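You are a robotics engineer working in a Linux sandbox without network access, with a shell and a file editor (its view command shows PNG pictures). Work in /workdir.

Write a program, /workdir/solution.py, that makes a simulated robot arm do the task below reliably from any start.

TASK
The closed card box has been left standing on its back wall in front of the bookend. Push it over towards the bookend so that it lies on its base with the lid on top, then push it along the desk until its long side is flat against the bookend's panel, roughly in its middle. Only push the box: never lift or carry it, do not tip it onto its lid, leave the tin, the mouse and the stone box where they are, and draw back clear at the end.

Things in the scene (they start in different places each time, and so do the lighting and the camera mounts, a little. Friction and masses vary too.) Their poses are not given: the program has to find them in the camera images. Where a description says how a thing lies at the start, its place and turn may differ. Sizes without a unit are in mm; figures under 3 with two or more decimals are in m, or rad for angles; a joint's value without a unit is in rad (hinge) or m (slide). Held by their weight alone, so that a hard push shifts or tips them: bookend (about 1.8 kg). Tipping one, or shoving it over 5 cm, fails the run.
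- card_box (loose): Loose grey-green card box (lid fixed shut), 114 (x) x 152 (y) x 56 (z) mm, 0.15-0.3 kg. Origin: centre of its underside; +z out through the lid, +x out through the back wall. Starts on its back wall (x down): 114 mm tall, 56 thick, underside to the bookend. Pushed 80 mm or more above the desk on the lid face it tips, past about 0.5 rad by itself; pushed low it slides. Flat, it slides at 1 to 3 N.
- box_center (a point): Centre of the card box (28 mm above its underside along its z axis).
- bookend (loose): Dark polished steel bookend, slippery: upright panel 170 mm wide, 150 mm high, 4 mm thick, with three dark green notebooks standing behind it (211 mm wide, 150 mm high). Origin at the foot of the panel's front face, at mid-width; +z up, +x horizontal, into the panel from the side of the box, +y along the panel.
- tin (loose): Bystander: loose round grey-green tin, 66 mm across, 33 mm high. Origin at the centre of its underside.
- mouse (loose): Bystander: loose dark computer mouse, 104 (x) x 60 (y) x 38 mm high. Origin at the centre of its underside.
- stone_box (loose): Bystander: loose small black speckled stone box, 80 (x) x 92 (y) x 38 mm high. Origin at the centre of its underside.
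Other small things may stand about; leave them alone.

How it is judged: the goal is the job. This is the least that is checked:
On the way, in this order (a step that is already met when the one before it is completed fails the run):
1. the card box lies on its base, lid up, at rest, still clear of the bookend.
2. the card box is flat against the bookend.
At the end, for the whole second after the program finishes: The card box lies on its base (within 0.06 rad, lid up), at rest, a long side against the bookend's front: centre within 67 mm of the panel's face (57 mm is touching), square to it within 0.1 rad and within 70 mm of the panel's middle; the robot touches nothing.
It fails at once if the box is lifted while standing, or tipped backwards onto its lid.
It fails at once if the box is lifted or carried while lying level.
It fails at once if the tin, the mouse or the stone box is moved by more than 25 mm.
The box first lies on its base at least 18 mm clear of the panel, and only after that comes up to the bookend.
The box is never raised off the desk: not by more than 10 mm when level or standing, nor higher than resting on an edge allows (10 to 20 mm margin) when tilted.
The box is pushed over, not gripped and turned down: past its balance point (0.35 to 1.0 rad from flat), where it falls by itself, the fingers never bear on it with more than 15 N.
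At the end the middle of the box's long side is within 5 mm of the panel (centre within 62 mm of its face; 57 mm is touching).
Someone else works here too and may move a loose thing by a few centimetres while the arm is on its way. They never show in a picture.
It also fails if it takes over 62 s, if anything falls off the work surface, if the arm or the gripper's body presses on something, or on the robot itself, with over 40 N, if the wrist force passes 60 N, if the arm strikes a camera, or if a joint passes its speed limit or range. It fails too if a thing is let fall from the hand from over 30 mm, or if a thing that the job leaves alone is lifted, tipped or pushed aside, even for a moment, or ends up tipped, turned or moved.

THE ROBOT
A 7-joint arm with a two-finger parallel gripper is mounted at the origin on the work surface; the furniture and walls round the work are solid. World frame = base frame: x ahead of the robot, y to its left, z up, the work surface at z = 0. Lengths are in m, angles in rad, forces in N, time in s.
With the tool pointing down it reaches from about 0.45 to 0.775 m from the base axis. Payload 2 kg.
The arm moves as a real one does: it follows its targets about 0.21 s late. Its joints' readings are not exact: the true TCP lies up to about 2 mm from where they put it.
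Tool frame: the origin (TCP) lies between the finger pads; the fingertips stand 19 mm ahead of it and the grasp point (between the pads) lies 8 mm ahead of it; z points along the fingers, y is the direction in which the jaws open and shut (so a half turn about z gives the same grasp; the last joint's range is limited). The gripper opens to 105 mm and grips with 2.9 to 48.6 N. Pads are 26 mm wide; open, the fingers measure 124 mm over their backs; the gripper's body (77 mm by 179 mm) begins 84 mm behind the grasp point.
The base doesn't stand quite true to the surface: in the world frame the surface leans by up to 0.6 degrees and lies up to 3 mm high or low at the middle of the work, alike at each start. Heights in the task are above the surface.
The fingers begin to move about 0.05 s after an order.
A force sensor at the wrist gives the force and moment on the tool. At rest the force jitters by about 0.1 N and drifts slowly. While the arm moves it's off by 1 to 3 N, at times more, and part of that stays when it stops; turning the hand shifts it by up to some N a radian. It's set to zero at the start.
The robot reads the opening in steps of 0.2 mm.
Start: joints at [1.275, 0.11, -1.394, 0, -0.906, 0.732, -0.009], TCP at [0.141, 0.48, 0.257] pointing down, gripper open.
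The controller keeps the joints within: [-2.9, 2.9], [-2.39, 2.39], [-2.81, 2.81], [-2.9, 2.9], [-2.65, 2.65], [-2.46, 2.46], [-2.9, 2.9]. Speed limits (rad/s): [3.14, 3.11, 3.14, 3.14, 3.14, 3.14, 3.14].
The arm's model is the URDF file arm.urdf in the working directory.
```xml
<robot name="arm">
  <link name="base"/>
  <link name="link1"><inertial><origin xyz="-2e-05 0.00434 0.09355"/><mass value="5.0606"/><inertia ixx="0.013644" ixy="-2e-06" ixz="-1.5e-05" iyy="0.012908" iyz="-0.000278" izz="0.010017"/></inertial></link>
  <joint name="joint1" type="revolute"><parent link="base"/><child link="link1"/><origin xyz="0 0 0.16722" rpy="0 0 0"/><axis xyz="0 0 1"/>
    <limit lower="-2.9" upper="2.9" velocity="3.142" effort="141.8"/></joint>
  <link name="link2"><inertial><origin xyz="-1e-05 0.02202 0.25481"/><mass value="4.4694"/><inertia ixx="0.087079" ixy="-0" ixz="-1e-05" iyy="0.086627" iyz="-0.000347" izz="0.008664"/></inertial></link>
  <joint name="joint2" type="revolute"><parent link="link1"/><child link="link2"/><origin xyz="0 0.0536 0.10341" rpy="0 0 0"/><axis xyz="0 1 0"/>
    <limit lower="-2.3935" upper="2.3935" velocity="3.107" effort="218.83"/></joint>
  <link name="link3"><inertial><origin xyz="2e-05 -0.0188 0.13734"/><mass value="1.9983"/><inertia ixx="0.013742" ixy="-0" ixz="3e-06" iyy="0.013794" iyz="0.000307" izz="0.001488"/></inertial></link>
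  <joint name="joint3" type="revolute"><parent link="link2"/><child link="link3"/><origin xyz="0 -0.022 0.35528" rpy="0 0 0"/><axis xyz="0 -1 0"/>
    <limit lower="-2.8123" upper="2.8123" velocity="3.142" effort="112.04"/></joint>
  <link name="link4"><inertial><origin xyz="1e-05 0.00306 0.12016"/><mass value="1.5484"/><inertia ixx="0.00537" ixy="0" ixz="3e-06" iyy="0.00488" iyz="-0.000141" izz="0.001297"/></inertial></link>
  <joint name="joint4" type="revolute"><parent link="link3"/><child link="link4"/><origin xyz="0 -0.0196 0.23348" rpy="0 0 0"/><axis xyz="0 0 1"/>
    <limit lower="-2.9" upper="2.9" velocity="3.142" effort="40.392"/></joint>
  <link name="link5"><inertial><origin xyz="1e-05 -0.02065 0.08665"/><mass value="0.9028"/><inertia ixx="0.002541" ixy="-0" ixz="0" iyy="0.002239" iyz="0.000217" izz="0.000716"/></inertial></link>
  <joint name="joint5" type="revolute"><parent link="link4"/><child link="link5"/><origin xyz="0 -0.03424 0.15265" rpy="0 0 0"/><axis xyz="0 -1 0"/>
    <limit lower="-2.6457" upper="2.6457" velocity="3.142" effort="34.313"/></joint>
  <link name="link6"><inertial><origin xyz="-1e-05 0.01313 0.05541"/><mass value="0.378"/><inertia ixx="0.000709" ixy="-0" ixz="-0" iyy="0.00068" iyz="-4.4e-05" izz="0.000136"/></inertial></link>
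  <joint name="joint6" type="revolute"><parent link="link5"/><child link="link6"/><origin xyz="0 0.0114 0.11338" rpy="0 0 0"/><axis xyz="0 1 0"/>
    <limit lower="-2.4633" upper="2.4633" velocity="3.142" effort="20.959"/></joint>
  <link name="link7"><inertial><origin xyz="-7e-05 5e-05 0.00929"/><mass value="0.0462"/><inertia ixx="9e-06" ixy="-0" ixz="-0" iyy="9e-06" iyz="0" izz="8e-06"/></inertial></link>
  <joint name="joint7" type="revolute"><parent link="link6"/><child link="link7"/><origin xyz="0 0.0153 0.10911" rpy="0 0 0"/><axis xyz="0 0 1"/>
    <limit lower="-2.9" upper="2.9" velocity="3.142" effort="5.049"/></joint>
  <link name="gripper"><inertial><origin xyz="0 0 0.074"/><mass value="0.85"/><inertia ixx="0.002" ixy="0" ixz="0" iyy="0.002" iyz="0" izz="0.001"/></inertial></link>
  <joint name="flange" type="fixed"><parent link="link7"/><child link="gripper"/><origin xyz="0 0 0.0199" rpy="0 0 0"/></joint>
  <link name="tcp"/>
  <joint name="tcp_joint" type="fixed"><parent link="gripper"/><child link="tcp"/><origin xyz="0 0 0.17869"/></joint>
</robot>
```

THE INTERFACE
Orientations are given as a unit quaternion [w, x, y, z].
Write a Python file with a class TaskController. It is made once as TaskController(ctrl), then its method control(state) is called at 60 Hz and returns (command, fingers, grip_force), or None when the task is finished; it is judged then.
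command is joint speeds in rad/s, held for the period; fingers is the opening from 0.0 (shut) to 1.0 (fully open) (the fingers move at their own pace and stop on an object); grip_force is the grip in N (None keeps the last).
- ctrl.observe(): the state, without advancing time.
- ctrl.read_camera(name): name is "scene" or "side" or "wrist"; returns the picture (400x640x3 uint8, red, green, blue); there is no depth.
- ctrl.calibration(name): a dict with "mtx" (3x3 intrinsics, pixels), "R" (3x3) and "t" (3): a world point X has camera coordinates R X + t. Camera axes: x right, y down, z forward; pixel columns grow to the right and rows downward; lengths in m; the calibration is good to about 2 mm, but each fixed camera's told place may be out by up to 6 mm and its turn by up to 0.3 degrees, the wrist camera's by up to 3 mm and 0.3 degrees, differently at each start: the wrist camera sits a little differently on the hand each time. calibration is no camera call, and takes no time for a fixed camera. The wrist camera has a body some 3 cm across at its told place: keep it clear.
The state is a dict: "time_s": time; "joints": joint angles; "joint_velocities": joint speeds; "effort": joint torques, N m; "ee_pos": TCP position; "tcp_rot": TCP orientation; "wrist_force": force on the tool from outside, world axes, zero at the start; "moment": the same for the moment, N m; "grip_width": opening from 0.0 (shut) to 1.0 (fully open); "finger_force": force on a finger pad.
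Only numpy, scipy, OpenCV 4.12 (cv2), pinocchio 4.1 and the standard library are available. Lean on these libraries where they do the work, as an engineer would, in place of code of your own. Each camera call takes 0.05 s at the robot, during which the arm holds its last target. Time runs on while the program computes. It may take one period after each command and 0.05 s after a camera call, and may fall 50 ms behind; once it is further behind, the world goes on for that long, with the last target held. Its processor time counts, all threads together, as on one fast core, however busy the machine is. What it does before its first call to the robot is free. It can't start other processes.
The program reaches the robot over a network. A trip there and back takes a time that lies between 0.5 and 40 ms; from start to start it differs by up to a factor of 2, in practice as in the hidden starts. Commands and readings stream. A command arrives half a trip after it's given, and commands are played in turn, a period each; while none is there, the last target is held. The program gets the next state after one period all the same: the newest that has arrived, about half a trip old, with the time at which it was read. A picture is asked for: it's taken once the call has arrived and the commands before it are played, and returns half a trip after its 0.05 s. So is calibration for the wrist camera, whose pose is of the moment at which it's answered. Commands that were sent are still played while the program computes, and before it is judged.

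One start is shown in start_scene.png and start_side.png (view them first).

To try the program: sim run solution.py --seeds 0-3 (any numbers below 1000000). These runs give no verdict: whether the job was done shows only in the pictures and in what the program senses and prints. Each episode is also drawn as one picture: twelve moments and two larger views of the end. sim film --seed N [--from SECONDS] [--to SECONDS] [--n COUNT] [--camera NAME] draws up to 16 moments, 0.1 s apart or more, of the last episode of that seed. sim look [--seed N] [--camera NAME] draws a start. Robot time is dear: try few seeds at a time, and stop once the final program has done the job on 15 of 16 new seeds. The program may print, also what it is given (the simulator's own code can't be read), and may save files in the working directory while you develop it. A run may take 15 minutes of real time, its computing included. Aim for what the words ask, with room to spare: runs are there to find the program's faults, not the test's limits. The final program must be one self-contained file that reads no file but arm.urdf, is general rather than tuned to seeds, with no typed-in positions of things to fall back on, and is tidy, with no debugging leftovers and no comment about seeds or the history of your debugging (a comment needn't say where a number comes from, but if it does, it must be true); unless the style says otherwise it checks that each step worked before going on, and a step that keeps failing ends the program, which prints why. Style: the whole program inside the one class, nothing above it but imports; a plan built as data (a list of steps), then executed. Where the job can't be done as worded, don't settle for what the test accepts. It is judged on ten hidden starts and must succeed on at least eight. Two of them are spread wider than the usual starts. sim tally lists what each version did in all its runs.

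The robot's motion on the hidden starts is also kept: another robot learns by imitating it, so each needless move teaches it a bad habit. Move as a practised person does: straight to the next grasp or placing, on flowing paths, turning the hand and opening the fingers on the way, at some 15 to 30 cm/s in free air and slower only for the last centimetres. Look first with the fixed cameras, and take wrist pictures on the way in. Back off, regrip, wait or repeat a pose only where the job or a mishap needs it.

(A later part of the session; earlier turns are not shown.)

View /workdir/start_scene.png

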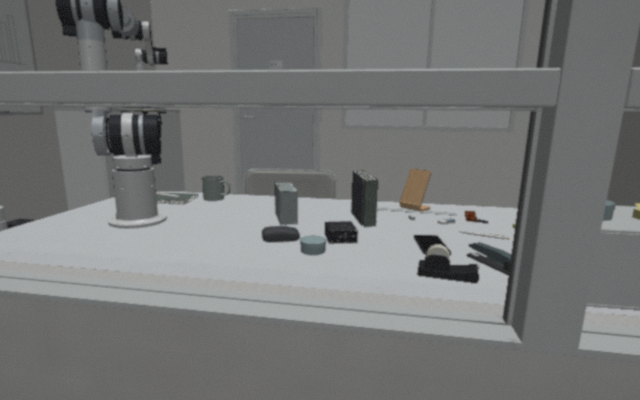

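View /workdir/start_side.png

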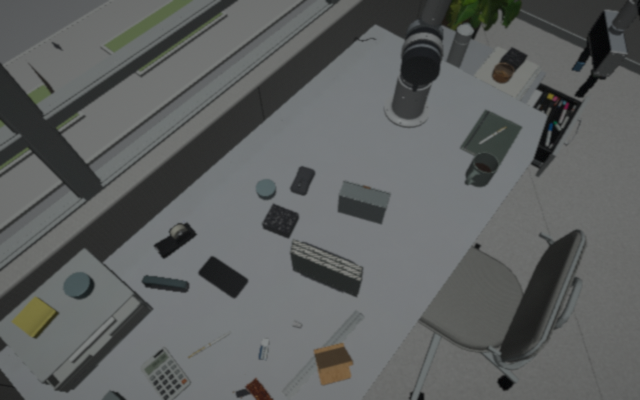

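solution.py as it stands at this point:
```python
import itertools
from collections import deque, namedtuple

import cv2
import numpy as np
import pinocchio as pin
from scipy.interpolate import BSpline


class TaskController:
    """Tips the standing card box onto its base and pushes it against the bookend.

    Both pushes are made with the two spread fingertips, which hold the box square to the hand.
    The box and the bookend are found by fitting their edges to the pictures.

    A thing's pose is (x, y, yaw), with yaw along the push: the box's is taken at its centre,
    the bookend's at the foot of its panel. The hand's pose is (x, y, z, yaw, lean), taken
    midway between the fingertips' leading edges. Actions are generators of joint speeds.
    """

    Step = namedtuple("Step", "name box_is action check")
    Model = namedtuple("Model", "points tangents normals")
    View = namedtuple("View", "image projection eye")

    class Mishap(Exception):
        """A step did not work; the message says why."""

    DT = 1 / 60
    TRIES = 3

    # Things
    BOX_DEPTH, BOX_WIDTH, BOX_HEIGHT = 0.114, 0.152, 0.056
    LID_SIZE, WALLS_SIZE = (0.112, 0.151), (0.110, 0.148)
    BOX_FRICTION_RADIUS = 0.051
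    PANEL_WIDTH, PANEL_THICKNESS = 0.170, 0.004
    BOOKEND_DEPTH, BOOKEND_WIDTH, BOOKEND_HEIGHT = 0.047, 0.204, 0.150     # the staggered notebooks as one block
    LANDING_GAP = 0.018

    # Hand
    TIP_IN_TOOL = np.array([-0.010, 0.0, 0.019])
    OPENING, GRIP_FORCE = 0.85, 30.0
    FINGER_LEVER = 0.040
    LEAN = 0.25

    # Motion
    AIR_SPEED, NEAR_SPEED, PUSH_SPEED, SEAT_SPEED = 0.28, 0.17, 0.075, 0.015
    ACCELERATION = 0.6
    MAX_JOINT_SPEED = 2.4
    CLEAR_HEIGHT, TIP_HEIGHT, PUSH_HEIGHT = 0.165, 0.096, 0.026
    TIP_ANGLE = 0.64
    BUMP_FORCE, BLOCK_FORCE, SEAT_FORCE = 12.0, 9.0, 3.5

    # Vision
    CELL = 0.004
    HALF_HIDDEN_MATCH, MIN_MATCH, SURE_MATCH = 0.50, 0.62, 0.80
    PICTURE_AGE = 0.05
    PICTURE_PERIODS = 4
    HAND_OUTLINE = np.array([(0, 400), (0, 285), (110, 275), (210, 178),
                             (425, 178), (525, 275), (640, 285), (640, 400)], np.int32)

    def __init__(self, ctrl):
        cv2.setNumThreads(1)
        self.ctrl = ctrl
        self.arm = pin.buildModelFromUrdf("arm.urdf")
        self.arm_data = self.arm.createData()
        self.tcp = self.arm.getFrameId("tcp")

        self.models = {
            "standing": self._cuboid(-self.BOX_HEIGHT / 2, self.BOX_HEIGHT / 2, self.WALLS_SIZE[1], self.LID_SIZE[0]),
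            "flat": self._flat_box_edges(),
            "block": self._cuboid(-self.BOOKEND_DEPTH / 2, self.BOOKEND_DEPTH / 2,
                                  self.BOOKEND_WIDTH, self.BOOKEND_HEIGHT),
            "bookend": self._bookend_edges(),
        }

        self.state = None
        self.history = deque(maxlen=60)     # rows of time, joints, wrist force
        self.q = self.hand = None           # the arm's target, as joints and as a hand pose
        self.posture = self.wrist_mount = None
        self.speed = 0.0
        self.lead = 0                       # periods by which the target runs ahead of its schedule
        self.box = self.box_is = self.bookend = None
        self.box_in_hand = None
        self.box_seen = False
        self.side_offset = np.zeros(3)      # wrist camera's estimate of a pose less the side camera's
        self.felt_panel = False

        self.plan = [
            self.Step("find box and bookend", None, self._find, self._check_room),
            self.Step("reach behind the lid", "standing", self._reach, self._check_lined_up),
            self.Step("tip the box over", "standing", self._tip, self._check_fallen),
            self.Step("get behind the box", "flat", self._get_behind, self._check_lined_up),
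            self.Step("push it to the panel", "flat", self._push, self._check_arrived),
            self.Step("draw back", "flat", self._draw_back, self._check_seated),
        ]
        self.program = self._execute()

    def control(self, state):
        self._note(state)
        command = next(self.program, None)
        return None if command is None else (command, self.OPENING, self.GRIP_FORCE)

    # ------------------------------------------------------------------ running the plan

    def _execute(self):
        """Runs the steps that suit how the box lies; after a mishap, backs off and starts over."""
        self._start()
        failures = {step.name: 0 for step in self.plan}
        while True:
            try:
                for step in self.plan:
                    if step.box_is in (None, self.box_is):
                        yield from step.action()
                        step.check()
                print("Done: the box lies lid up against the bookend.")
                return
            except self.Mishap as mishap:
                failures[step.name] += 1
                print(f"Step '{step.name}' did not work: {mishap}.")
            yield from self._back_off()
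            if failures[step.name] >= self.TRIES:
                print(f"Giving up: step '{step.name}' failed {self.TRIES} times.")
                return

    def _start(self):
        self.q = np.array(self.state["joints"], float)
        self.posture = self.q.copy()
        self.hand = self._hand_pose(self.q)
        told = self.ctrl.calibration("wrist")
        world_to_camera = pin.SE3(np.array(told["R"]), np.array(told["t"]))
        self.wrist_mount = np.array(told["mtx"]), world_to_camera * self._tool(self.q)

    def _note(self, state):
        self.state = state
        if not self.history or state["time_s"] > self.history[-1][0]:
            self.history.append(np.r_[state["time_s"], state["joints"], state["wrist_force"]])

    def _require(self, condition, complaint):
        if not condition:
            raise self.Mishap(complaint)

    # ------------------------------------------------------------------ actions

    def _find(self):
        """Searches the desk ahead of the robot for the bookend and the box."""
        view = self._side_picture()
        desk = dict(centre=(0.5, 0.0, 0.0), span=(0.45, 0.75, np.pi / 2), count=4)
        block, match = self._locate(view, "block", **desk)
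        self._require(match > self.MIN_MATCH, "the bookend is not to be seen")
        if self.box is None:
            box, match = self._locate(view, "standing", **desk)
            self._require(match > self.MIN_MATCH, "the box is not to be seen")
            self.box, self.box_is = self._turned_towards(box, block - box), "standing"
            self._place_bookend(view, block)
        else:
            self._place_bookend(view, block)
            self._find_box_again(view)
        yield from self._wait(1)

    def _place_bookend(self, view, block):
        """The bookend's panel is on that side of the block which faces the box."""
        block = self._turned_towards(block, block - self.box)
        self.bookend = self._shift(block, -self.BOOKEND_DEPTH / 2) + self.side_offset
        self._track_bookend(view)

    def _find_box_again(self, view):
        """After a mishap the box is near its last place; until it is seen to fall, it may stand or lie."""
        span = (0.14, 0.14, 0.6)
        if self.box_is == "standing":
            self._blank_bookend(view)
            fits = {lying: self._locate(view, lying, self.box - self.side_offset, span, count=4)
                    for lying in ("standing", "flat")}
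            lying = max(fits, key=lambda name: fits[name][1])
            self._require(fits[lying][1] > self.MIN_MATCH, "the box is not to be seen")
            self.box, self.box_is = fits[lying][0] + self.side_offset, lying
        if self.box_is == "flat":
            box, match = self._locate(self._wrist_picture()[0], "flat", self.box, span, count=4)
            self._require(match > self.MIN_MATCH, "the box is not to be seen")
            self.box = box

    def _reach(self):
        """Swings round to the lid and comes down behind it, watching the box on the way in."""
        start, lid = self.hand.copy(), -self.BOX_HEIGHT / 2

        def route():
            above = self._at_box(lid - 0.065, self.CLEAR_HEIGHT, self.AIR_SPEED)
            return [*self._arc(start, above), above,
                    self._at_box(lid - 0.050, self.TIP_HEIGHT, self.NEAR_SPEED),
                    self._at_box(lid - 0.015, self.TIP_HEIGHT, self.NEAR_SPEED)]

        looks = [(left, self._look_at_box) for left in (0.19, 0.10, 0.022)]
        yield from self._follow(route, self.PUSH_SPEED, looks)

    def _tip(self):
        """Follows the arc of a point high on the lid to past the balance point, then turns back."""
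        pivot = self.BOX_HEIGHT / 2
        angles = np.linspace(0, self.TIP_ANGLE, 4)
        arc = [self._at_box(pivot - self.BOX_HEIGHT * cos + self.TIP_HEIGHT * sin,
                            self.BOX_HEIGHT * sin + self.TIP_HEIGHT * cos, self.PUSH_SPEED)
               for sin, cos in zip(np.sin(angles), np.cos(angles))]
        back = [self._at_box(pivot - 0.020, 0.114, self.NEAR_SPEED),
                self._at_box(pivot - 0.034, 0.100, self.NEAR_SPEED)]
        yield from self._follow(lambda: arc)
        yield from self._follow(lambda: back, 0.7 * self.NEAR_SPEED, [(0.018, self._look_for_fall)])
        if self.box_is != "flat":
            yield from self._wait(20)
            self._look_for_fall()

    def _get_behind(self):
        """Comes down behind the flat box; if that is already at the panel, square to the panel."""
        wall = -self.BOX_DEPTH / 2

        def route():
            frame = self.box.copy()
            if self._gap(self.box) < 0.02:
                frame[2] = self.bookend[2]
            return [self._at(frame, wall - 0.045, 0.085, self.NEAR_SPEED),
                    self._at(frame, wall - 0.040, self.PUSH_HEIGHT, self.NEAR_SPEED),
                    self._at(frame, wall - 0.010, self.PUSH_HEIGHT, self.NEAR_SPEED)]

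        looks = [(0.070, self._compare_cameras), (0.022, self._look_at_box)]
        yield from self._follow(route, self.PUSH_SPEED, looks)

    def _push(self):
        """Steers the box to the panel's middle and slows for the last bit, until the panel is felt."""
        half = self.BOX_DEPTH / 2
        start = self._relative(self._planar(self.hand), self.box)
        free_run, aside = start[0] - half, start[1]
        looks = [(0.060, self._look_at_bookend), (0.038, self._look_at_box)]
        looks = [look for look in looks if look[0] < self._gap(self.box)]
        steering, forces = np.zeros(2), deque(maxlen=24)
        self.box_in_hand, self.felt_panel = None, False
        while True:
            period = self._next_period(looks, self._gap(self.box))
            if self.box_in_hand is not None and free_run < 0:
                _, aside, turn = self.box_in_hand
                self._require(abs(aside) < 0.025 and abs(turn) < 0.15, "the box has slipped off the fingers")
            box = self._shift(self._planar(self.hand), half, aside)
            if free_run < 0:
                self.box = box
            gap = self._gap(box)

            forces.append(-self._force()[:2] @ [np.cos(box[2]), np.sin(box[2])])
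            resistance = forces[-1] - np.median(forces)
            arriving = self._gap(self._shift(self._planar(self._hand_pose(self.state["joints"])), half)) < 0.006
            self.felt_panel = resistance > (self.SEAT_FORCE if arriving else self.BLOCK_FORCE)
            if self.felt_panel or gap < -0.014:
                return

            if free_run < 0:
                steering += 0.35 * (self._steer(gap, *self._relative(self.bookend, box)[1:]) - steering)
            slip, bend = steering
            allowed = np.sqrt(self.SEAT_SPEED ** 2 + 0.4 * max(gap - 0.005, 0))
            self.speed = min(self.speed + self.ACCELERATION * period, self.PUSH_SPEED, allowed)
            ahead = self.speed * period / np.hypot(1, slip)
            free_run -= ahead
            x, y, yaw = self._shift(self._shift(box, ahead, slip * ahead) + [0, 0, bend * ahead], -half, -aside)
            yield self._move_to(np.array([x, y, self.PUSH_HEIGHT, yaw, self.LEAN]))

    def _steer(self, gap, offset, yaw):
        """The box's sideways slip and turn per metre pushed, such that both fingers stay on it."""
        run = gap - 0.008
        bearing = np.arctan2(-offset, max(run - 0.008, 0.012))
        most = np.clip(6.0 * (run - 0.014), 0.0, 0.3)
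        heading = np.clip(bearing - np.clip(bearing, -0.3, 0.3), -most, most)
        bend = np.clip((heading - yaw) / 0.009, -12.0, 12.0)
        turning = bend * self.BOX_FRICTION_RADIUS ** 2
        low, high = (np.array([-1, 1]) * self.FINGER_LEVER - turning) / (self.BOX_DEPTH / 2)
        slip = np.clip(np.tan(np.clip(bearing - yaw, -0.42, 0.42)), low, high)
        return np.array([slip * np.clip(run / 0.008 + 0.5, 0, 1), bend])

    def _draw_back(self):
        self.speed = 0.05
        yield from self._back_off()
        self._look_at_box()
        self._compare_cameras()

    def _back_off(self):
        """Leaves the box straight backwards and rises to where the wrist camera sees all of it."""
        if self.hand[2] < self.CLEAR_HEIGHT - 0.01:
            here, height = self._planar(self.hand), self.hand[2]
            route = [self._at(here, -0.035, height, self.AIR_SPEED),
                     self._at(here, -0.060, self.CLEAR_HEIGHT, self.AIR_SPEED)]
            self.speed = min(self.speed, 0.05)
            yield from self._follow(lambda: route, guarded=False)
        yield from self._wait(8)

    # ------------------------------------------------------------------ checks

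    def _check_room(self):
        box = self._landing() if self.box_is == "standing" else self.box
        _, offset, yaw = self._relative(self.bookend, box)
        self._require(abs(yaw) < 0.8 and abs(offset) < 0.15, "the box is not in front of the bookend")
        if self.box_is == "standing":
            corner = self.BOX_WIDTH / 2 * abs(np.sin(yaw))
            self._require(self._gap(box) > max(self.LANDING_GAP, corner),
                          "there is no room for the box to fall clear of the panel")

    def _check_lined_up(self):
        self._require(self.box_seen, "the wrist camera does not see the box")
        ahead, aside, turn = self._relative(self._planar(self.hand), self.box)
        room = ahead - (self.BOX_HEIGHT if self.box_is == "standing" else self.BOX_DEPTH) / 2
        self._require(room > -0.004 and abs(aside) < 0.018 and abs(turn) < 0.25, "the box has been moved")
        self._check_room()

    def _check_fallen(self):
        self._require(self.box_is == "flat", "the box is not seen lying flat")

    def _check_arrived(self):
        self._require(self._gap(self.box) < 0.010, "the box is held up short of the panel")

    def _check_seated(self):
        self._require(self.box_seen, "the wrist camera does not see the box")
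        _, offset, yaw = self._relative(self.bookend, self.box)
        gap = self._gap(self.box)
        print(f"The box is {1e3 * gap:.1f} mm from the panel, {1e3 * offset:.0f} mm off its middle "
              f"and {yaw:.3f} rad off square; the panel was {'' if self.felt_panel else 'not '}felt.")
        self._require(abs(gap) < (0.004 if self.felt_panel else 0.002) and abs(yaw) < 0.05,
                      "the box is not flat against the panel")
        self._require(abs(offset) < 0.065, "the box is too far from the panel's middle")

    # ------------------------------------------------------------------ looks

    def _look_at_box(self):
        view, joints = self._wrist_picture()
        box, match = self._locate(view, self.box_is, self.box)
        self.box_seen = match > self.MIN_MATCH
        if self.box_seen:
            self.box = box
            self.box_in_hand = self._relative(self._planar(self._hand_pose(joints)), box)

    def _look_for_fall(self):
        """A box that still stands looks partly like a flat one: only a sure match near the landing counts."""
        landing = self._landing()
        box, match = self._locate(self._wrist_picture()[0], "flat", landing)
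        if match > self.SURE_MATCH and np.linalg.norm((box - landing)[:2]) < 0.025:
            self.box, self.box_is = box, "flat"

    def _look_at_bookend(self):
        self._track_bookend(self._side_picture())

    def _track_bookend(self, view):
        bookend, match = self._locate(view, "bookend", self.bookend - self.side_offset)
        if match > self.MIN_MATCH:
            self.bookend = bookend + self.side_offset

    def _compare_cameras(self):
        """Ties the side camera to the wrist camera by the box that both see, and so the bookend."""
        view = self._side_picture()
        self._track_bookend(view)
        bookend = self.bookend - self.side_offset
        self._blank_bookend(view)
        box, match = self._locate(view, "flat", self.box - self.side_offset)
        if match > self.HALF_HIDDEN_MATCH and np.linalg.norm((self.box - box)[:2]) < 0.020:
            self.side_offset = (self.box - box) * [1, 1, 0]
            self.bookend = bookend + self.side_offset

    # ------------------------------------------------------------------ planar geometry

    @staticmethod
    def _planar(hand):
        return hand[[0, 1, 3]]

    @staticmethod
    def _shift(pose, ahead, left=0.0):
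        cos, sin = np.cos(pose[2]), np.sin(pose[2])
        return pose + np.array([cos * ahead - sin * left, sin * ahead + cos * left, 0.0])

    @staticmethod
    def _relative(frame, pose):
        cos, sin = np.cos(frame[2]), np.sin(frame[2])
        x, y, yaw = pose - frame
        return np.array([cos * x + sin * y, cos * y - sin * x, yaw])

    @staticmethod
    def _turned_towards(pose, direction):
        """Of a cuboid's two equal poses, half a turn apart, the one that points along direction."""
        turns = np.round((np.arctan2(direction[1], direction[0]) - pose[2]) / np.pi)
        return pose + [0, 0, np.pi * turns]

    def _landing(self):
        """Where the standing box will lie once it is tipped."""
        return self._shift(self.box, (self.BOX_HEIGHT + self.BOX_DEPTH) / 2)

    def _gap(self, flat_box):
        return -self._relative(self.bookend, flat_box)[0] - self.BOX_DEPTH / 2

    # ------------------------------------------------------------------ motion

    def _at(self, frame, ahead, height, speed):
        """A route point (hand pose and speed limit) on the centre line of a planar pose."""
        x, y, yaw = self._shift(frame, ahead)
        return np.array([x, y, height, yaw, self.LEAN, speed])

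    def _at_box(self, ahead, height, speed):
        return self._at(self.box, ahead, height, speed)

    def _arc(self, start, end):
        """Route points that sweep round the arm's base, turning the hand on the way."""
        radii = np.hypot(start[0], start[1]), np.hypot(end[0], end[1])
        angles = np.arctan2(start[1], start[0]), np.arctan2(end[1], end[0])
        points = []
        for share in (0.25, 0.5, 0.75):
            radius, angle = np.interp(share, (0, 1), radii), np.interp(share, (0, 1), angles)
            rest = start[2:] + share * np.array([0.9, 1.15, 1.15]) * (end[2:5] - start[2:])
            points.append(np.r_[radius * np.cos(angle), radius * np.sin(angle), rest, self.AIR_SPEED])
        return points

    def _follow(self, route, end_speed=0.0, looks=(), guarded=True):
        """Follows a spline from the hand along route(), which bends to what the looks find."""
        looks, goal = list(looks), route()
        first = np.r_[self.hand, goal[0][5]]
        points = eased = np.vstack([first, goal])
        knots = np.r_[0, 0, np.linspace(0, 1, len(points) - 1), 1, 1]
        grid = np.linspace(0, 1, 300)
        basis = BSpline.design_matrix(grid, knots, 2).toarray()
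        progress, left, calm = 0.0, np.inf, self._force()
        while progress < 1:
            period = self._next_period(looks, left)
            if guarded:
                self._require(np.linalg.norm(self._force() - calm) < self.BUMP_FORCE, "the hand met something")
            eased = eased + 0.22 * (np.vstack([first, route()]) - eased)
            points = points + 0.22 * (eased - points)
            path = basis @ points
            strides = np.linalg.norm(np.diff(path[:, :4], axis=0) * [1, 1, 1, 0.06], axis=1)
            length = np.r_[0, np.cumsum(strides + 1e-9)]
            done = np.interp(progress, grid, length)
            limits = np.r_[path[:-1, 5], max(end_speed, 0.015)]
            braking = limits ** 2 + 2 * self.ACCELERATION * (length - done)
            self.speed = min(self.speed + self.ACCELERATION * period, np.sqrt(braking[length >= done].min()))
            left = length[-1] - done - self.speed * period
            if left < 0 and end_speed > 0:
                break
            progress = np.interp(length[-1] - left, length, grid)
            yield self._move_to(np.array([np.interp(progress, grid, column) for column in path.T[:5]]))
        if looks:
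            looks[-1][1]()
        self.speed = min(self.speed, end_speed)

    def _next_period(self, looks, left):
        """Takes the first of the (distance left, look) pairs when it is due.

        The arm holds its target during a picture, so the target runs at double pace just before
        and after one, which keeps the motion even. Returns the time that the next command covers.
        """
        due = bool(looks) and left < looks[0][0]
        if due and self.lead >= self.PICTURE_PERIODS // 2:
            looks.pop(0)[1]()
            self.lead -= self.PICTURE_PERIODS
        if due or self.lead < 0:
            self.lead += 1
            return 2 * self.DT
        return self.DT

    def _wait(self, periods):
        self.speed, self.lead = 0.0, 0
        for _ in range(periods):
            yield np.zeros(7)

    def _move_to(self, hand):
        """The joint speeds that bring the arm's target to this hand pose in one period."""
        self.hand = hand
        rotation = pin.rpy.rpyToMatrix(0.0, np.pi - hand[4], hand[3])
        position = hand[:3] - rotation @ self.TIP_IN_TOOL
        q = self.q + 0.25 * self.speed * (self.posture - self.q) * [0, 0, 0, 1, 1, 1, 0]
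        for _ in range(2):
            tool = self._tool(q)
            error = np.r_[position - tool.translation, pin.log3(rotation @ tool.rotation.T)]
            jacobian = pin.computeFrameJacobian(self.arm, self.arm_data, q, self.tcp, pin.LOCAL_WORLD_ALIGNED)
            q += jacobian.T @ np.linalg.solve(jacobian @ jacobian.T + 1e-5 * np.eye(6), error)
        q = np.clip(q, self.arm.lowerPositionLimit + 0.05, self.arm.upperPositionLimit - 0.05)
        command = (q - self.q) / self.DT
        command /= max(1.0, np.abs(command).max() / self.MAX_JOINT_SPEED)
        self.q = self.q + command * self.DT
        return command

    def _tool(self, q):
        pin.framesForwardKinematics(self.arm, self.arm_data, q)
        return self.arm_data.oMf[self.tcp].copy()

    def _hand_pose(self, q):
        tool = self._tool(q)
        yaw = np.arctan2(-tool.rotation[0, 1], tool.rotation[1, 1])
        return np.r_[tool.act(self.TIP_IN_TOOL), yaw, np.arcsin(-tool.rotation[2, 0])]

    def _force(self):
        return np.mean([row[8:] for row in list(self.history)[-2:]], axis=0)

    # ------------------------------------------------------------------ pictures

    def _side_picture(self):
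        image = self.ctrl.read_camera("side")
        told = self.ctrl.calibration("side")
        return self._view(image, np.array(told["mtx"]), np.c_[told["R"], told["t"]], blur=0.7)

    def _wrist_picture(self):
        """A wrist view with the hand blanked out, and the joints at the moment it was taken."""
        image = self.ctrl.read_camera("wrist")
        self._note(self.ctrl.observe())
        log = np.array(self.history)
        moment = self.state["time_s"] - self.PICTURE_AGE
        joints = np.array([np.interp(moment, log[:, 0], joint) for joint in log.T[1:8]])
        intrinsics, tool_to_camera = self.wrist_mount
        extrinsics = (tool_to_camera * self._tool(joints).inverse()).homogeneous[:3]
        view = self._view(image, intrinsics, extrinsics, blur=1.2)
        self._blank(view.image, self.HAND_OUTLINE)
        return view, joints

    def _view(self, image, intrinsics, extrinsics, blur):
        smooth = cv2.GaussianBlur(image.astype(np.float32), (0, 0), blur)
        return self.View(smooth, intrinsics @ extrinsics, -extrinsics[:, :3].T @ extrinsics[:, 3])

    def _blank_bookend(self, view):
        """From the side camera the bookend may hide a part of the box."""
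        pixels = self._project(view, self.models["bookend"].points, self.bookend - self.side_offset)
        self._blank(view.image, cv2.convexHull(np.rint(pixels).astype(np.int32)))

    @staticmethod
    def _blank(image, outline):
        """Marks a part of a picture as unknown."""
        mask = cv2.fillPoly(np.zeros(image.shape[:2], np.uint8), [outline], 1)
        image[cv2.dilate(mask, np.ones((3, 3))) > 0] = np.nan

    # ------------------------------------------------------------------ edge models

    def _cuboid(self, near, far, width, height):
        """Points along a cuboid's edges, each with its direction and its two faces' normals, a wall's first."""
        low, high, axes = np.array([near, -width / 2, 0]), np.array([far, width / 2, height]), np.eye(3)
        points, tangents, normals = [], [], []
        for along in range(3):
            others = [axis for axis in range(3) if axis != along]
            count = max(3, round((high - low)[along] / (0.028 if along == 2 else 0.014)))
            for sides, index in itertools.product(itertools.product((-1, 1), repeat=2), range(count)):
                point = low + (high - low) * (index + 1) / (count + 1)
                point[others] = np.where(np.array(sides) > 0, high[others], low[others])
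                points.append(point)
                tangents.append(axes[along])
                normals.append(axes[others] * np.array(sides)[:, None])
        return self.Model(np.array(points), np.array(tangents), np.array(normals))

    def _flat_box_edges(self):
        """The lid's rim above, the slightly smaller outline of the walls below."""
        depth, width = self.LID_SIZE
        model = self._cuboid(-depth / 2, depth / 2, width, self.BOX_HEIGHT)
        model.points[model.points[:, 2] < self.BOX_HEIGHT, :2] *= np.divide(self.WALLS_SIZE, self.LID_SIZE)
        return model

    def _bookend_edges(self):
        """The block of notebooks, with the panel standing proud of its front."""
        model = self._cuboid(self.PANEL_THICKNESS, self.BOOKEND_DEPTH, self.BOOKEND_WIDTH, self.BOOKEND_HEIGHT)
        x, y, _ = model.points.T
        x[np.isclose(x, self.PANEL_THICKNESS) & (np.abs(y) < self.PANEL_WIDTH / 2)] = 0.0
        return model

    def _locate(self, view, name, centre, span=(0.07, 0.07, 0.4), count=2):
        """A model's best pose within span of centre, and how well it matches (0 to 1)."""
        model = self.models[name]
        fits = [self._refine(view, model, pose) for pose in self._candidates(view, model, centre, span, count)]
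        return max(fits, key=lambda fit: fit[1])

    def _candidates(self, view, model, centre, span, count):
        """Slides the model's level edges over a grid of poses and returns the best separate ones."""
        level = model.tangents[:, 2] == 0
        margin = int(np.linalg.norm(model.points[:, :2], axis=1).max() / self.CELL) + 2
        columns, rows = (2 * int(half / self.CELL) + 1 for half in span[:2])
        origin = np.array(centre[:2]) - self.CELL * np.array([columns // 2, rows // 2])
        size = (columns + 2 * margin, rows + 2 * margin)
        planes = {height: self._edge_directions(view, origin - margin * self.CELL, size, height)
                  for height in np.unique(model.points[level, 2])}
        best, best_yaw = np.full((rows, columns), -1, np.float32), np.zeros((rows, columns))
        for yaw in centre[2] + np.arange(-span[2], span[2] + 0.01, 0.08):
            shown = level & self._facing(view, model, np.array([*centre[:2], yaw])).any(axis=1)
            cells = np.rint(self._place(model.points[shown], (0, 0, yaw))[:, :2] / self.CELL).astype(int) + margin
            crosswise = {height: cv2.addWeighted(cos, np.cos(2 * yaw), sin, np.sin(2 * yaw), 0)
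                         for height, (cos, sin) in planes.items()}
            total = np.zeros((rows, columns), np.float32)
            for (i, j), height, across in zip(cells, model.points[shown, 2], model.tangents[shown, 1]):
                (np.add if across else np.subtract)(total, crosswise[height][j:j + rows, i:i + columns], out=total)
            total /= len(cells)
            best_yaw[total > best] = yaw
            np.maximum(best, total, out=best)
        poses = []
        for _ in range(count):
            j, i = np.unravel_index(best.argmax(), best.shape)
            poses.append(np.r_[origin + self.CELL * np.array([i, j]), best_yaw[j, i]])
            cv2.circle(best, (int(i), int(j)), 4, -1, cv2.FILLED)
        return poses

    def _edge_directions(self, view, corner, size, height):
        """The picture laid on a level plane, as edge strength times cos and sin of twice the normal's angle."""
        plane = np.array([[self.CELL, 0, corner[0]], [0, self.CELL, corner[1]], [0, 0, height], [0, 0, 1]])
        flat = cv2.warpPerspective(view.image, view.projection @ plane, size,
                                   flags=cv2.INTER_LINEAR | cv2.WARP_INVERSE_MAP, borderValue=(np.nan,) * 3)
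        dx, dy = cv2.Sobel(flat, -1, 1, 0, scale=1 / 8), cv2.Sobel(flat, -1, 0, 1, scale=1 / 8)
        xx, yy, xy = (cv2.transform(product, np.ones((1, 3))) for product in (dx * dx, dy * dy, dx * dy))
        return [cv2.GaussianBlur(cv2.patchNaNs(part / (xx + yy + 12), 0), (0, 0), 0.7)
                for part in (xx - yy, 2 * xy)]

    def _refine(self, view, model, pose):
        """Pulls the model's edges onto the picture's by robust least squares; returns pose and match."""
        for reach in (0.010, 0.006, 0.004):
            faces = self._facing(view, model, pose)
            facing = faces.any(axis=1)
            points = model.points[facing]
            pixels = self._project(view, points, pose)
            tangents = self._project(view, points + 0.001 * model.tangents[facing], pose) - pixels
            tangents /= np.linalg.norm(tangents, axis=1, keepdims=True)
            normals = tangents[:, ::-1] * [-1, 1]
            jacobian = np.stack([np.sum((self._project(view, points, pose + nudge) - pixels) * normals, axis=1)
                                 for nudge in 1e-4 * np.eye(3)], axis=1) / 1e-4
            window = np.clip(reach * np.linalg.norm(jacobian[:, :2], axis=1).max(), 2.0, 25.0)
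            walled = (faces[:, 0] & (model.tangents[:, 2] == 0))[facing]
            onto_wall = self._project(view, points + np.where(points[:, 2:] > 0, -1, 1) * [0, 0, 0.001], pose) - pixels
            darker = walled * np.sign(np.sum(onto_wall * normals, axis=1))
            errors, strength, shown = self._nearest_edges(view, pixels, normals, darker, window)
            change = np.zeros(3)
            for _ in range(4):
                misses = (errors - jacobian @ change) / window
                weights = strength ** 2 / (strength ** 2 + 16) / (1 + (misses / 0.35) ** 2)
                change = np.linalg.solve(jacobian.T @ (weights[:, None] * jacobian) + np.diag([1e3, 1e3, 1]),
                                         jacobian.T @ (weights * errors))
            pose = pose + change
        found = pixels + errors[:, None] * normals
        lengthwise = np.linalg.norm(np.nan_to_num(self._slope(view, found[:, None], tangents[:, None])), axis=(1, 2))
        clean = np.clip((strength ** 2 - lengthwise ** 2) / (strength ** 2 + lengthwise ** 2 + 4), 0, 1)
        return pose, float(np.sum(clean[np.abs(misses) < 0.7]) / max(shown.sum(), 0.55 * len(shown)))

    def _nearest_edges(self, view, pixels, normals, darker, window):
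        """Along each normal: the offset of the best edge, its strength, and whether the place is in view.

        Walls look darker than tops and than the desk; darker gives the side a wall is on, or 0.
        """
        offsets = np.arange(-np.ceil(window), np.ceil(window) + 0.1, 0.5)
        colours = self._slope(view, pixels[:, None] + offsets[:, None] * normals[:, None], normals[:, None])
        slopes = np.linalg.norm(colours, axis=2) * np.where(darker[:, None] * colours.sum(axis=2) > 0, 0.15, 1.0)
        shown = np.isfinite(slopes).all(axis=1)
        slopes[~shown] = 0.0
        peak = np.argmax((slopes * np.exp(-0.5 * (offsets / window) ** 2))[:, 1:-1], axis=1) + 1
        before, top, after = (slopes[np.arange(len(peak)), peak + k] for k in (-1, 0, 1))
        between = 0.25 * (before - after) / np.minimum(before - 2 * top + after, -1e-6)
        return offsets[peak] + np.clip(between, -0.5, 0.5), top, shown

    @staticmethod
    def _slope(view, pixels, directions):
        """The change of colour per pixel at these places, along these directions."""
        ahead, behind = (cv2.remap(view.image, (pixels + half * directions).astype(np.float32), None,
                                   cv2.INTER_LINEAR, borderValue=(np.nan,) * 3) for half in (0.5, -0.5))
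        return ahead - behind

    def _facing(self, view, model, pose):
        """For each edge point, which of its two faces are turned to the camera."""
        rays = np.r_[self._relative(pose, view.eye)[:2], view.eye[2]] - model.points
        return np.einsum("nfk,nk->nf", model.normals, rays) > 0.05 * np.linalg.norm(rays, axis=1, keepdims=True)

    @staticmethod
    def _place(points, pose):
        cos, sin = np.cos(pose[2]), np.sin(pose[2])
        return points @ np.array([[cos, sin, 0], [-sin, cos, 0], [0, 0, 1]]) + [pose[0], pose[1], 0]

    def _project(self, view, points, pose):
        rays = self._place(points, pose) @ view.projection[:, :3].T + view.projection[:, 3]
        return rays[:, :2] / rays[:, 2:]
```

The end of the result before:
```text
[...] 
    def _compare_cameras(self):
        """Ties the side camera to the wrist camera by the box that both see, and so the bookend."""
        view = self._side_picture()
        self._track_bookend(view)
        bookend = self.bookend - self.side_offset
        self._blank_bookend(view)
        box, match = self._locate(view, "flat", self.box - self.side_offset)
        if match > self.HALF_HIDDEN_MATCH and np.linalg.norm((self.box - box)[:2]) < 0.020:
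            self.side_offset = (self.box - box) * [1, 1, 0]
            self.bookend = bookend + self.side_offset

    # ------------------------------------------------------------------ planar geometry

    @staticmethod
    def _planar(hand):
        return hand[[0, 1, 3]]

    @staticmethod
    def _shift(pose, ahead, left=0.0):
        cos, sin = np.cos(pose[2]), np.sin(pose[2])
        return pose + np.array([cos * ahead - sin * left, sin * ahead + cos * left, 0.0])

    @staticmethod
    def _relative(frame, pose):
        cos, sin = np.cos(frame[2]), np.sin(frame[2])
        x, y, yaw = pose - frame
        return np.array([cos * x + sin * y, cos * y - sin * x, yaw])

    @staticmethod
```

```bash
cd /workdir; python3 - <<'E'
s=open('solution.py').read()
def rep(a,b):
    global s
    assert s.count(a)==1,a
    s=s.replace(a,b)
rep('''        """The box's sideways slip and turn per metre pushed, such that both fingers stay on it."""
''','''        """The box's sideways slip and turn per metre pushed.

        A small offset is taken out by slip alone; for a large one the box is also headed towards
        the middle, and squared up again before the panel. Slip and turn together are limited so
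        that the line of the push stays between the fingers.
        """
''')
rep("    FINGER_LEVER = 0.040\n","    FINGER_LEVER = 0.040                # how far off centre the spread fingers can carry a push\n")
rep("    BOX_FRICTION_RADIUS = 0.051\n","    BOX_FRICTION_RADIUS = 0.051         # mean distance of the underside from its centre\n")
rep("    LEAN = 0.25\n","    LEAN = 0.25                         # fingertips ahead of the wrist, so that only they touch\n")
rep("    PICTURE_AGE = 0.05\n","    PICTURE_AGE = 0.05                  # of a picture, against the state that arrives with it\n")
rep("    PICTURE_PERIODS = 4\n","    PICTURE_PERIODS = 4                 # control periods that a picture takes\n")
rep('''        """Leaves the box straight backwards and rises to where the wrist camera sees all of it."""''','''        """Leaves the box straight backwards, then rises clear of it."""''')
rep('''        """Ties the side camera to the wrist camera by the box that both see, and so the bookend."""''','''        """Places the bookend relative to the box, using the box that both cameras see as the link."""''')
open('solution.py','w').write(s)
E
cat > dev/kin.py <<'E'
import sys,pickle,numpy as np,pinocchio as pin
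sys.path.insert(0,'/workdir')
from solution import TaskController as T
np.set_printoptions(precision=2,suppress=True,linewidth=200)
d=pickle.load(open('data/s0.pkl','rb'))
class C:
    def calibration(s,n): return d[n+'_cal']
class U(T):
    def _look_at_box(s): pass
for r,az,dy in [(.39,-.5,0),(.40,-1.05,.9),(.42,.2,-1.35),(.58,-.4,-.7),(.46,-1.0,1.2)]:
    c=U(C());c._note(d['state']);c._start();c.box=np.array([r*np.cos(az),r*np.sin(az),az+dy]);Q=[];V=[];E=[]
    def run(g):
        for v in g: Q.append(c.q);V.append(v);E.append(np.abs(c._hand_pose(c.q)-c.hand).max())
    run(c._reach());q=c.q.copy();c._tool(q);P=[c.arm_data.oMi[i].translation.copy() for i in(3,5,6)]
    run(c._follow(lambda:[c._at_box(0,.1,.1),c._at_box(-.02,.026,.1),c._at_box(.16,.026,.1)]))
    Q=np.array(Q);print(r,az,dy,'min',Q.min(0),'max',Q.max(0),'v %.2f err %.4f'%(np.abs(V).max(),max(E)),'elbow,j5,j6 (r,z)',[np.array([np.hypot(*p[:2]),p[2]]) for p in P])
E
python3 dev/kin.py; sim run solution.py --seeds 100-107
```

```text
0.39 -0.5 0 min [-0.52 -0.81 -2.39 -0.05 -0.91  0.33 -0.02] max [ 1.27  0.17 -1.39  0.01 -0.48  0.73  0.24] v 1.94 err 0.0000 elbow,j5,j6 (r,z) [array([0.2 , 0.56]), array([0.18, 0.49]), array([0.26, 0.41])]
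0.4 -1.05 0.9 min [-1.57 -0.46 -2.17 -0.   -0.91  0.36 -1.47] max [ 1.27  0.14 -1.39  0.27 -0.55  0.73 -0.01] v 1.94 err 0.0000 elbow,j5,j6 (r,z) [array([0.11, 0.61]), array([0.27, 0.5 ]), array([0.33, 0.41])]
0.42 0.2 -1.35 min [ 0.08 -0.09 -2.   -0.29 -0.91  0.39 -0.01] max [ 1.27  0.14 -1.39 -0.   -0.61  0.73  1.86] v 1.99 err 0.0000 elbow,j5,j6 (r,z) [array([0.03, 0.63]), array([0.36, 0.51]), array([0.41, 0.41])]
0.58 -0.4 -0.7 min [-0.46 -0.02 -1.78 -0.22 -0.91  0.38 -0.01] max [ 1.27  0.61 -1.31  0.   -0.58  0.73  1.05] v 1.07 err 0.0000 elbow,j5,j6 (r,z) [array([0.06, 0.62]), array([0.42, 0.51]), array([0.49, 0.41])]
0.46 -1.0 1.2 min [-1.45 -0.19 -1.91 -0.   -0.91  0.4  -1.7 ] max [ 1.27  0.26 -1.39  0.28 -0.61  0.73 -0.01] v 1.43 err 0.0000 elbow,j5,j6 (r,z) [array([0.03, 0.63]), array([0.37, 0.5 ]), array([0.43, 0.41])]
seed 100: ran (10.27 s, 0.12 s of it while the program computed)
  peaks (forces smoothed over 0.04 s; joint_speed as a share of its limit): {'wrist_N': 13.99, 'joint_speed': 0.31}
  printed:
    The box is -0.2 mm from the panel, -1 mm off its middle and 0.002 rad off square; the panel was felt.
    Done: the box lies lid up against the bookend.
seed 101: ran (10.79 s, 0.12 s of it while the program computed)
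  peaks (forces smoothed over 0.04 s; joint_speed as a share of its limit): {'wrist_N': 10.58, 'joint_speed': 0.3}
  printed:
    The box is -0.8 mm from the panel, -1 mm off its middle and 0.012 rad off square; the panel was felt.
    Done: the box lies lid up against the bookend.
seed 102: ran (10.14 s, 0.12 s of it while the program computed)
  peaks (forces smoothed over 0.04 s; joint_speed as a share of its limit): {'wrist_N': 9.83, 'joint_speed': 0.22}
  printed:
    The box is -0.8 mm from the panel, -0 mm off its middle and 0.004 rad off square; the panel was felt.
    Done: the box lies lid up against the bookend.
seed 103: ran (11.32 s, 0.12 s of it while the program computed)
  peaks (forces smoothed over 0.04 s; joint_speed as a share of its limit): {'wrist_N': 13.29, 'joint_speed': 0.25}
  printed:
    The box is 0.0 mm from the panel, -1 mm off its middle and -0.002 rad off square; the panel was felt.
    Done: the box lies lid up against the bookend.
seed 104: ran (10.07 s, 0.12 s of it while the program computed)
  peaks (forces smoothed over 0.04 s; joint_speed as a share of its limit): {'wrist_N': 11.53, 'joint_speed': 0.21}
  printed:
    The box is 0.4 mm from the panel, 0 mm off its middle and 0.001 rad off square; the panel was felt.
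    Done: the box lies lid up against the bookend.
seed 105: ran (10.1 s, 0.12 s of it while the program computed)
  peaks (forces smoothed over 0.04 s; joint_speed as a share of its limit): {'wrist_N': 12.66, 'joint_speed': 0.23}
  printed:
    The box is -0.6 mm from the panel, -1 mm off its middle and 0.008 rad off square; the panel was felt.
    Done: the box lies lid up against the bookend.
seed 106: ran (10.53 s, 0.12 s of it while the program computed)
  peaks (forces smoothed over 0.04 s; joint_speed as a share of its limit): {'wrist_N': 16.03, 'joint_speed': 0.42}
  printed:
    The box is -0.8 mm from the panel, -4 mm off its middle and -0.001 rad off square; the panel was felt.
    Done: the box lies lid up against the bookend.
seed 107: ran (10.87 s, 0.12 s of it while the program computed)
  peaks (forces smoothed over 0.04 s; joint_speed as a share of its limit): {'wrist_N': 13.14, 'joint_speed': 0.42}
  printed:
    The box is -1.0 mm from the panel, -1 mm off its middle and 0.004 rad off square; the panel was felt.
    Done: the box lies lid up against the bookend.
seed 100 drawn, picture: /workdir/pics/film_47_100.png
seed 101 drawn, picture: /workdir/pics/film_47_101.png
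seed 102 drawn, picture: /workdir/pics/film_47_102.png
seed 103 drawn, picture: /workdir/pics/film_47_103.png
seed 104 drawn, picture: /workdir/pics/film_47_104.png
seed 105 drawn, picture: /workdir/pics/film_47_105.png
seed 106 drawn, picture: /workdir/pics/film_47_106.png
seed 107 drawn, picture: /workdir/pics/film_47_107.png
8 run
```

```bash
cd /workdir; sim run solution.py --seeds 108-115 | tee dev/out2.txt | grep -v -e drawn -e printed; python3 - <<'E'
import cv2,glob,numpy as np
T=[]
for s in range(100,116):
    im=cv2.imread(glob.glob(f'pics/film_*_{s}.png')[-1]);e=cv2.resize(im[675:],None,fx=.5,fy=.5,interpolation=cv2.INTER_AREA);cv2.putText(e,str(s),(250,215),0,.7,(0,255,255),2);T.append(e)
T+=[0*T[0]]*2
cv2.imwrite('pics/ends.png',np.vstack([np.hstack(T[i:i+3]) for i in range(0,18,3)]))
E
sim tally solution.py
```

View /workdir/pics/ends.png

View /workdir/pics/film_47_106.png

```text
seed 108: ran (10.87 s, 0.13 s of it while the program computed)
  peaks (forces smoothed over 0.04 s; joint_speed as a share of its limit): {'wrist_N': 11.47, 'joint_speed': 0.36}
    The box is -0.3 mm from the panel, 1 mm off its middle and 0.001 rad off square; the panel was felt.
    Done: the box lies lid up against the bookend.
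seed 109: ran (9.8 s, 0.12 s of it while the program computed)
  peaks (forces smoothed over 0.04 s; joint_speed as a share of its limit): {'wrist_N': 10.61, 'joint_speed': 0.23}
    The box is -0.2 mm from the panel, -1 mm off its middle and 0.007 rad off square; the panel was felt.
    Done: the box lies lid up against the bookend.
seed 110: ran (10.27 s, 0.12 s of it while the program computed)
  peaks (forces smoothed over 0.04 s; joint_speed as a share of its limit): {'wrist_N': 12.6, 'joint_speed': 0.23}
    The box is -0.2 mm from the panel, -3 mm off its middle and -0.002 rad off square; the panel was felt.
    Done: the box lies lid up against the bookend.
seed 111: ran (11.11 s, 0.13 s of it while the program computed)
  peaks (forces smoothed over 0.04 s; joint_speed as a share of its limit): {'wrist_N': 14.83, 'joint_speed': 0.4}
    The box is -0.7 mm from the panel, -1 mm off its middle and 0.003 rad off square; the panel was felt.
    Done: the box lies lid up against the bookend.
seed 112: ran (9.98 s, 0.13 s of it while the program computed)
  peaks (forces smoothed over 0.04 s; joint_speed as a share of its limit): {'wrist_N': 12.9, 'joint_speed': 0.28}
    The box is -0.7 mm from the panel, 2 mm off its middle and 0.015 rad off square; the panel was felt.
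    Done: the box lies lid up against the bookend.
seed 113: ran (9.92 s, 0.14 s of it while the program computed)
  peaks (forces smoothed over 0.04 s; joint_speed as a share of its limit): {'wrist_N': 10.3, 'joint_speed': 0.34}
    The box is -0.1 mm from the panel, -0 mm off its middle and -0.002 rad off square; the panel was felt.
    Done: the box lies lid up against the bookend.
seed 114: ran (10.73 s, 0.12 s of it while the program computed)
  peaks (forces smoothed over 0.04 s; joint_speed as a share of its limit): {'wrist_N': 12.0, 'joint_speed': 0.29}
    The box is 0.3 mm from the panel, 0 mm off its middle and 0.005 rad off square; the panel was felt.
    Done: the box lies lid up against the bookend.
seed 115: ran (10.97 s, 0.12 s of it while the program computed)
  peaks (forces smoothed over 0.04 s; joint_speed as a share of its limit): {'wrist_N': 8.84, 'joint_speed': 0.29}
    The box is -1.0 mm from the panel, -2 mm off its middle and -0.001 rad off square; the panel was felt.
    Done: the box lies lid up against the bookend.
8 run
version 1, dev/cap.py: 16 runs, on seeds 0-15; peak wrist force 0 N, highest fall 0 mm, largest shift of a thing to be left alone 0 mm
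version 2, dev/logged.py: 1 runs, on seeds 1; peak wrist force 10 N, highest fall 11 mm, largest shift of a thing to be left alone 0 mm
version 3, dev/logged.py: 4 runs, on seeds 2-5; peak wrist force 14 N, highest fall 14 mm, largest shift of a thing to be left alone 0 mm
version 4, dev/logged.py: 8 runs, on seeds 6-13; peak wrist force 15 N, highest fall 14 mm, largest shift of a thing to be left alone 0 mm
version 5, dev/logged.py: 4 runs, on seeds 14-17; peak wrist force 12 N, highest fall 14 mm, largest shift of a thing to be left alone 0 mm
version 6, dev/logged.py: 2 runs, on seeds 18-19; peak wrist force 15 N, highest fall 9 mm, largest shift of a thing to be left alone 0 mm
version 7, dev/logged.py: 2 runs, on seeds 18-19; peak wrist force 15 N, highest fall 12 mm, largest shift of a thing to be left alone 0 mm
version 8, dev/logged.py: 2 runs, on seeds 18-19; peak wrist force 14 N, highest fall 14 mm, largest shift of a thing to be left alone 0 mm
version 9, solution.py as it stands: 16 runs, on seeds 100-115; peak wrist force 16 N, highest fall 14 mm, largest shift of a thing to be left alone 0 mm
```

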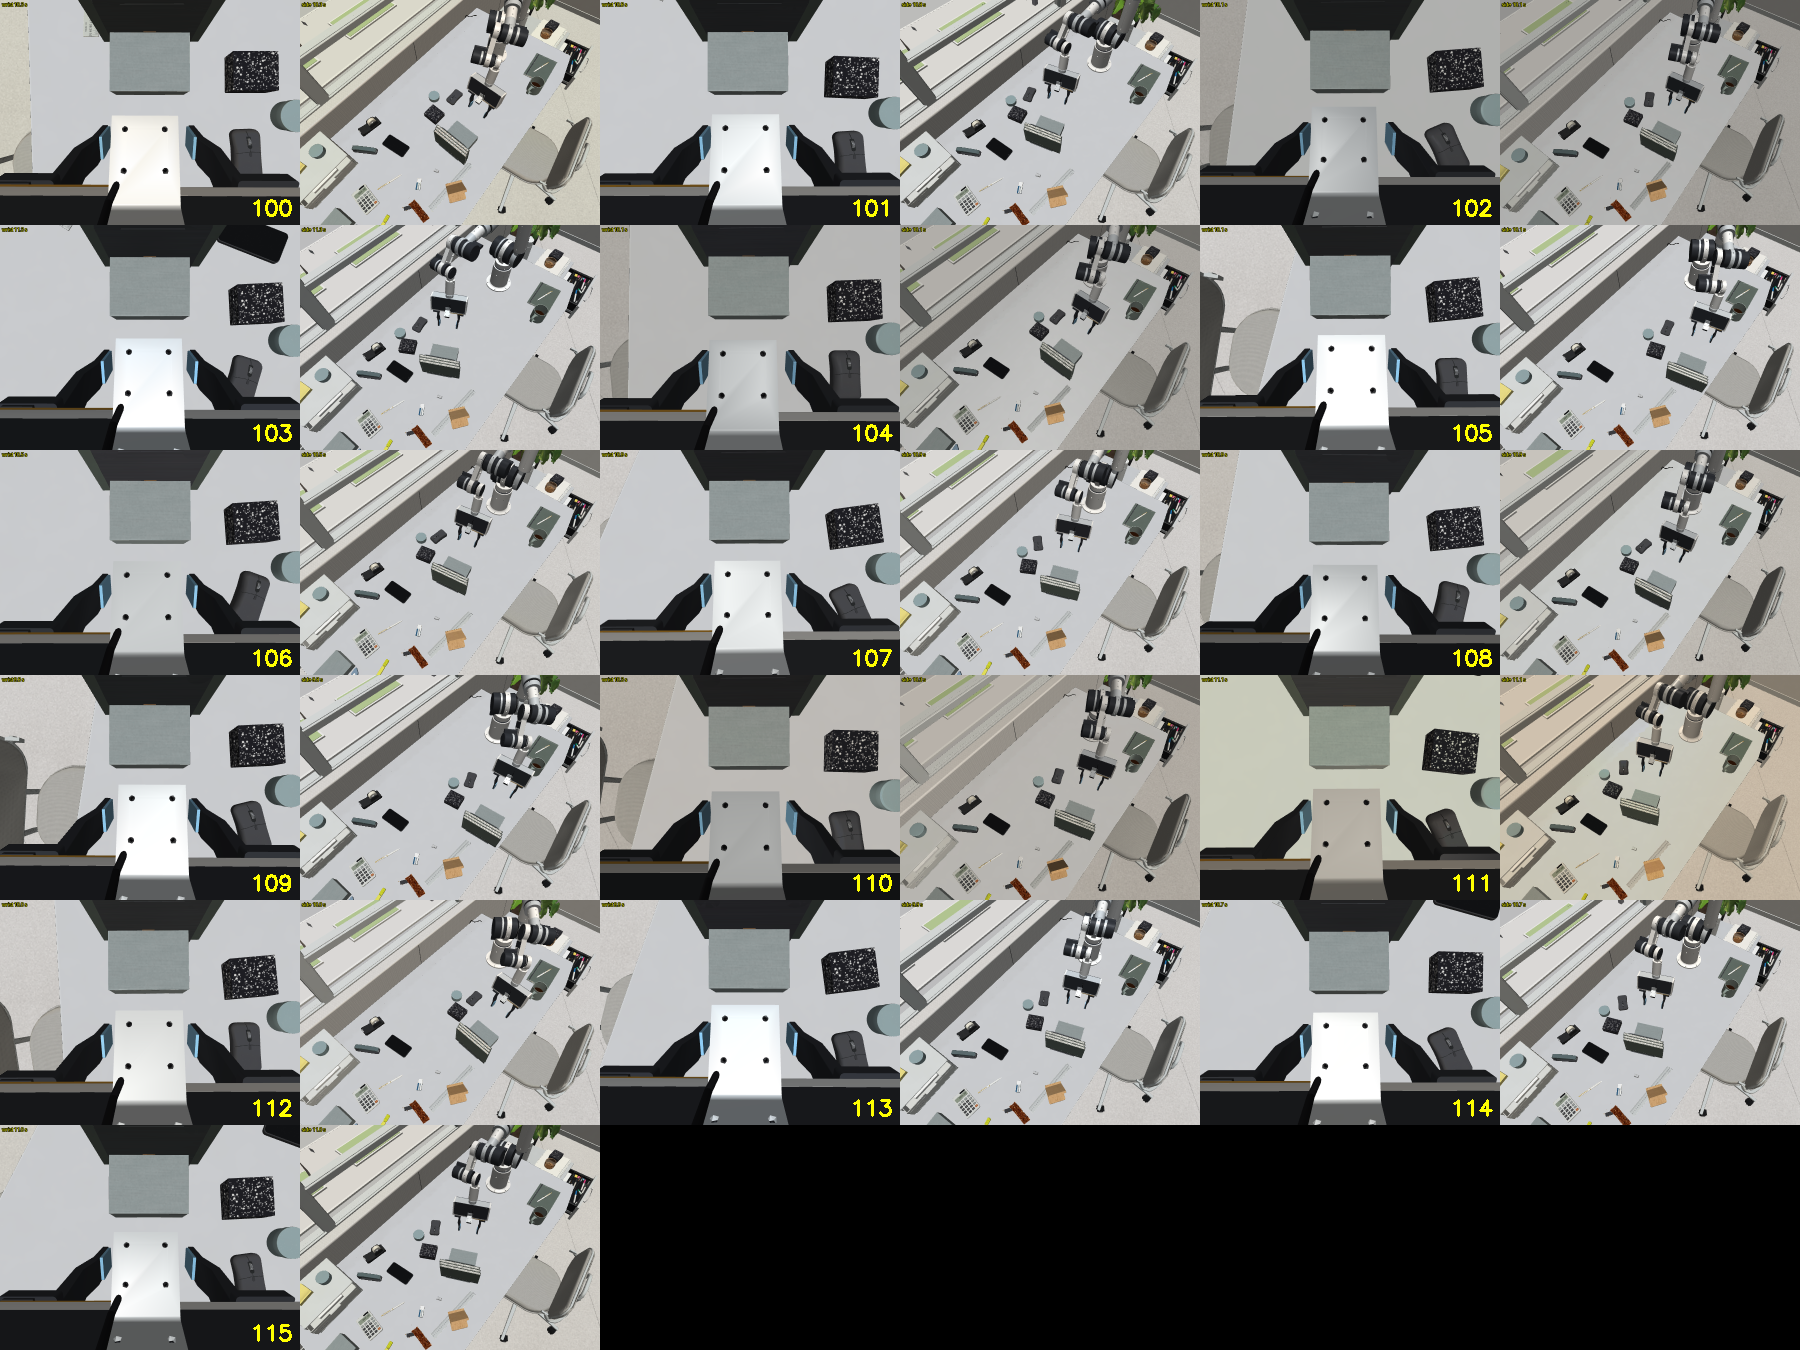

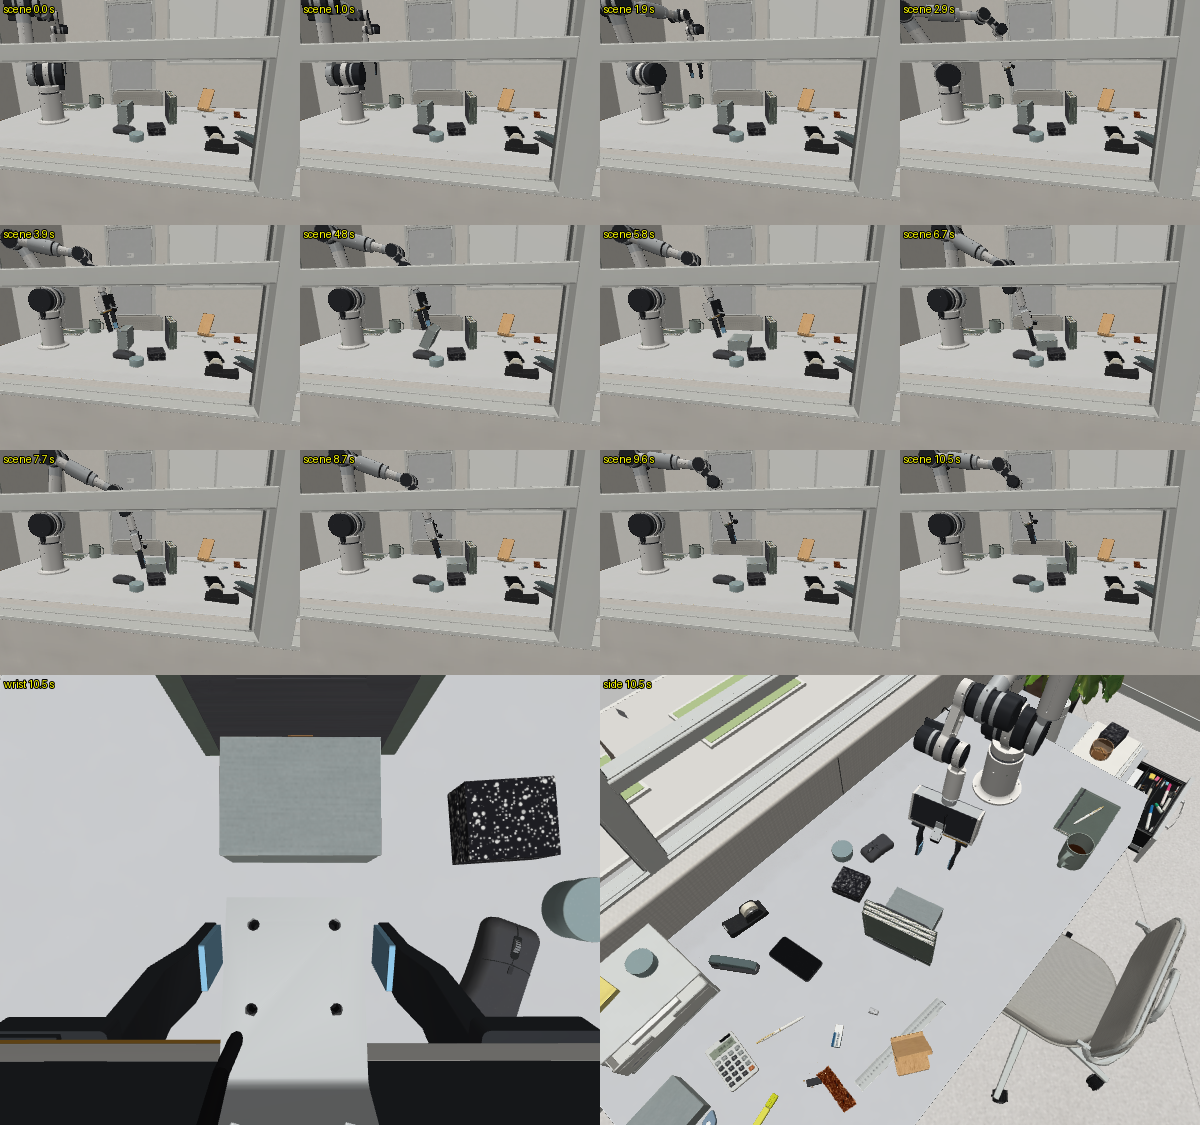

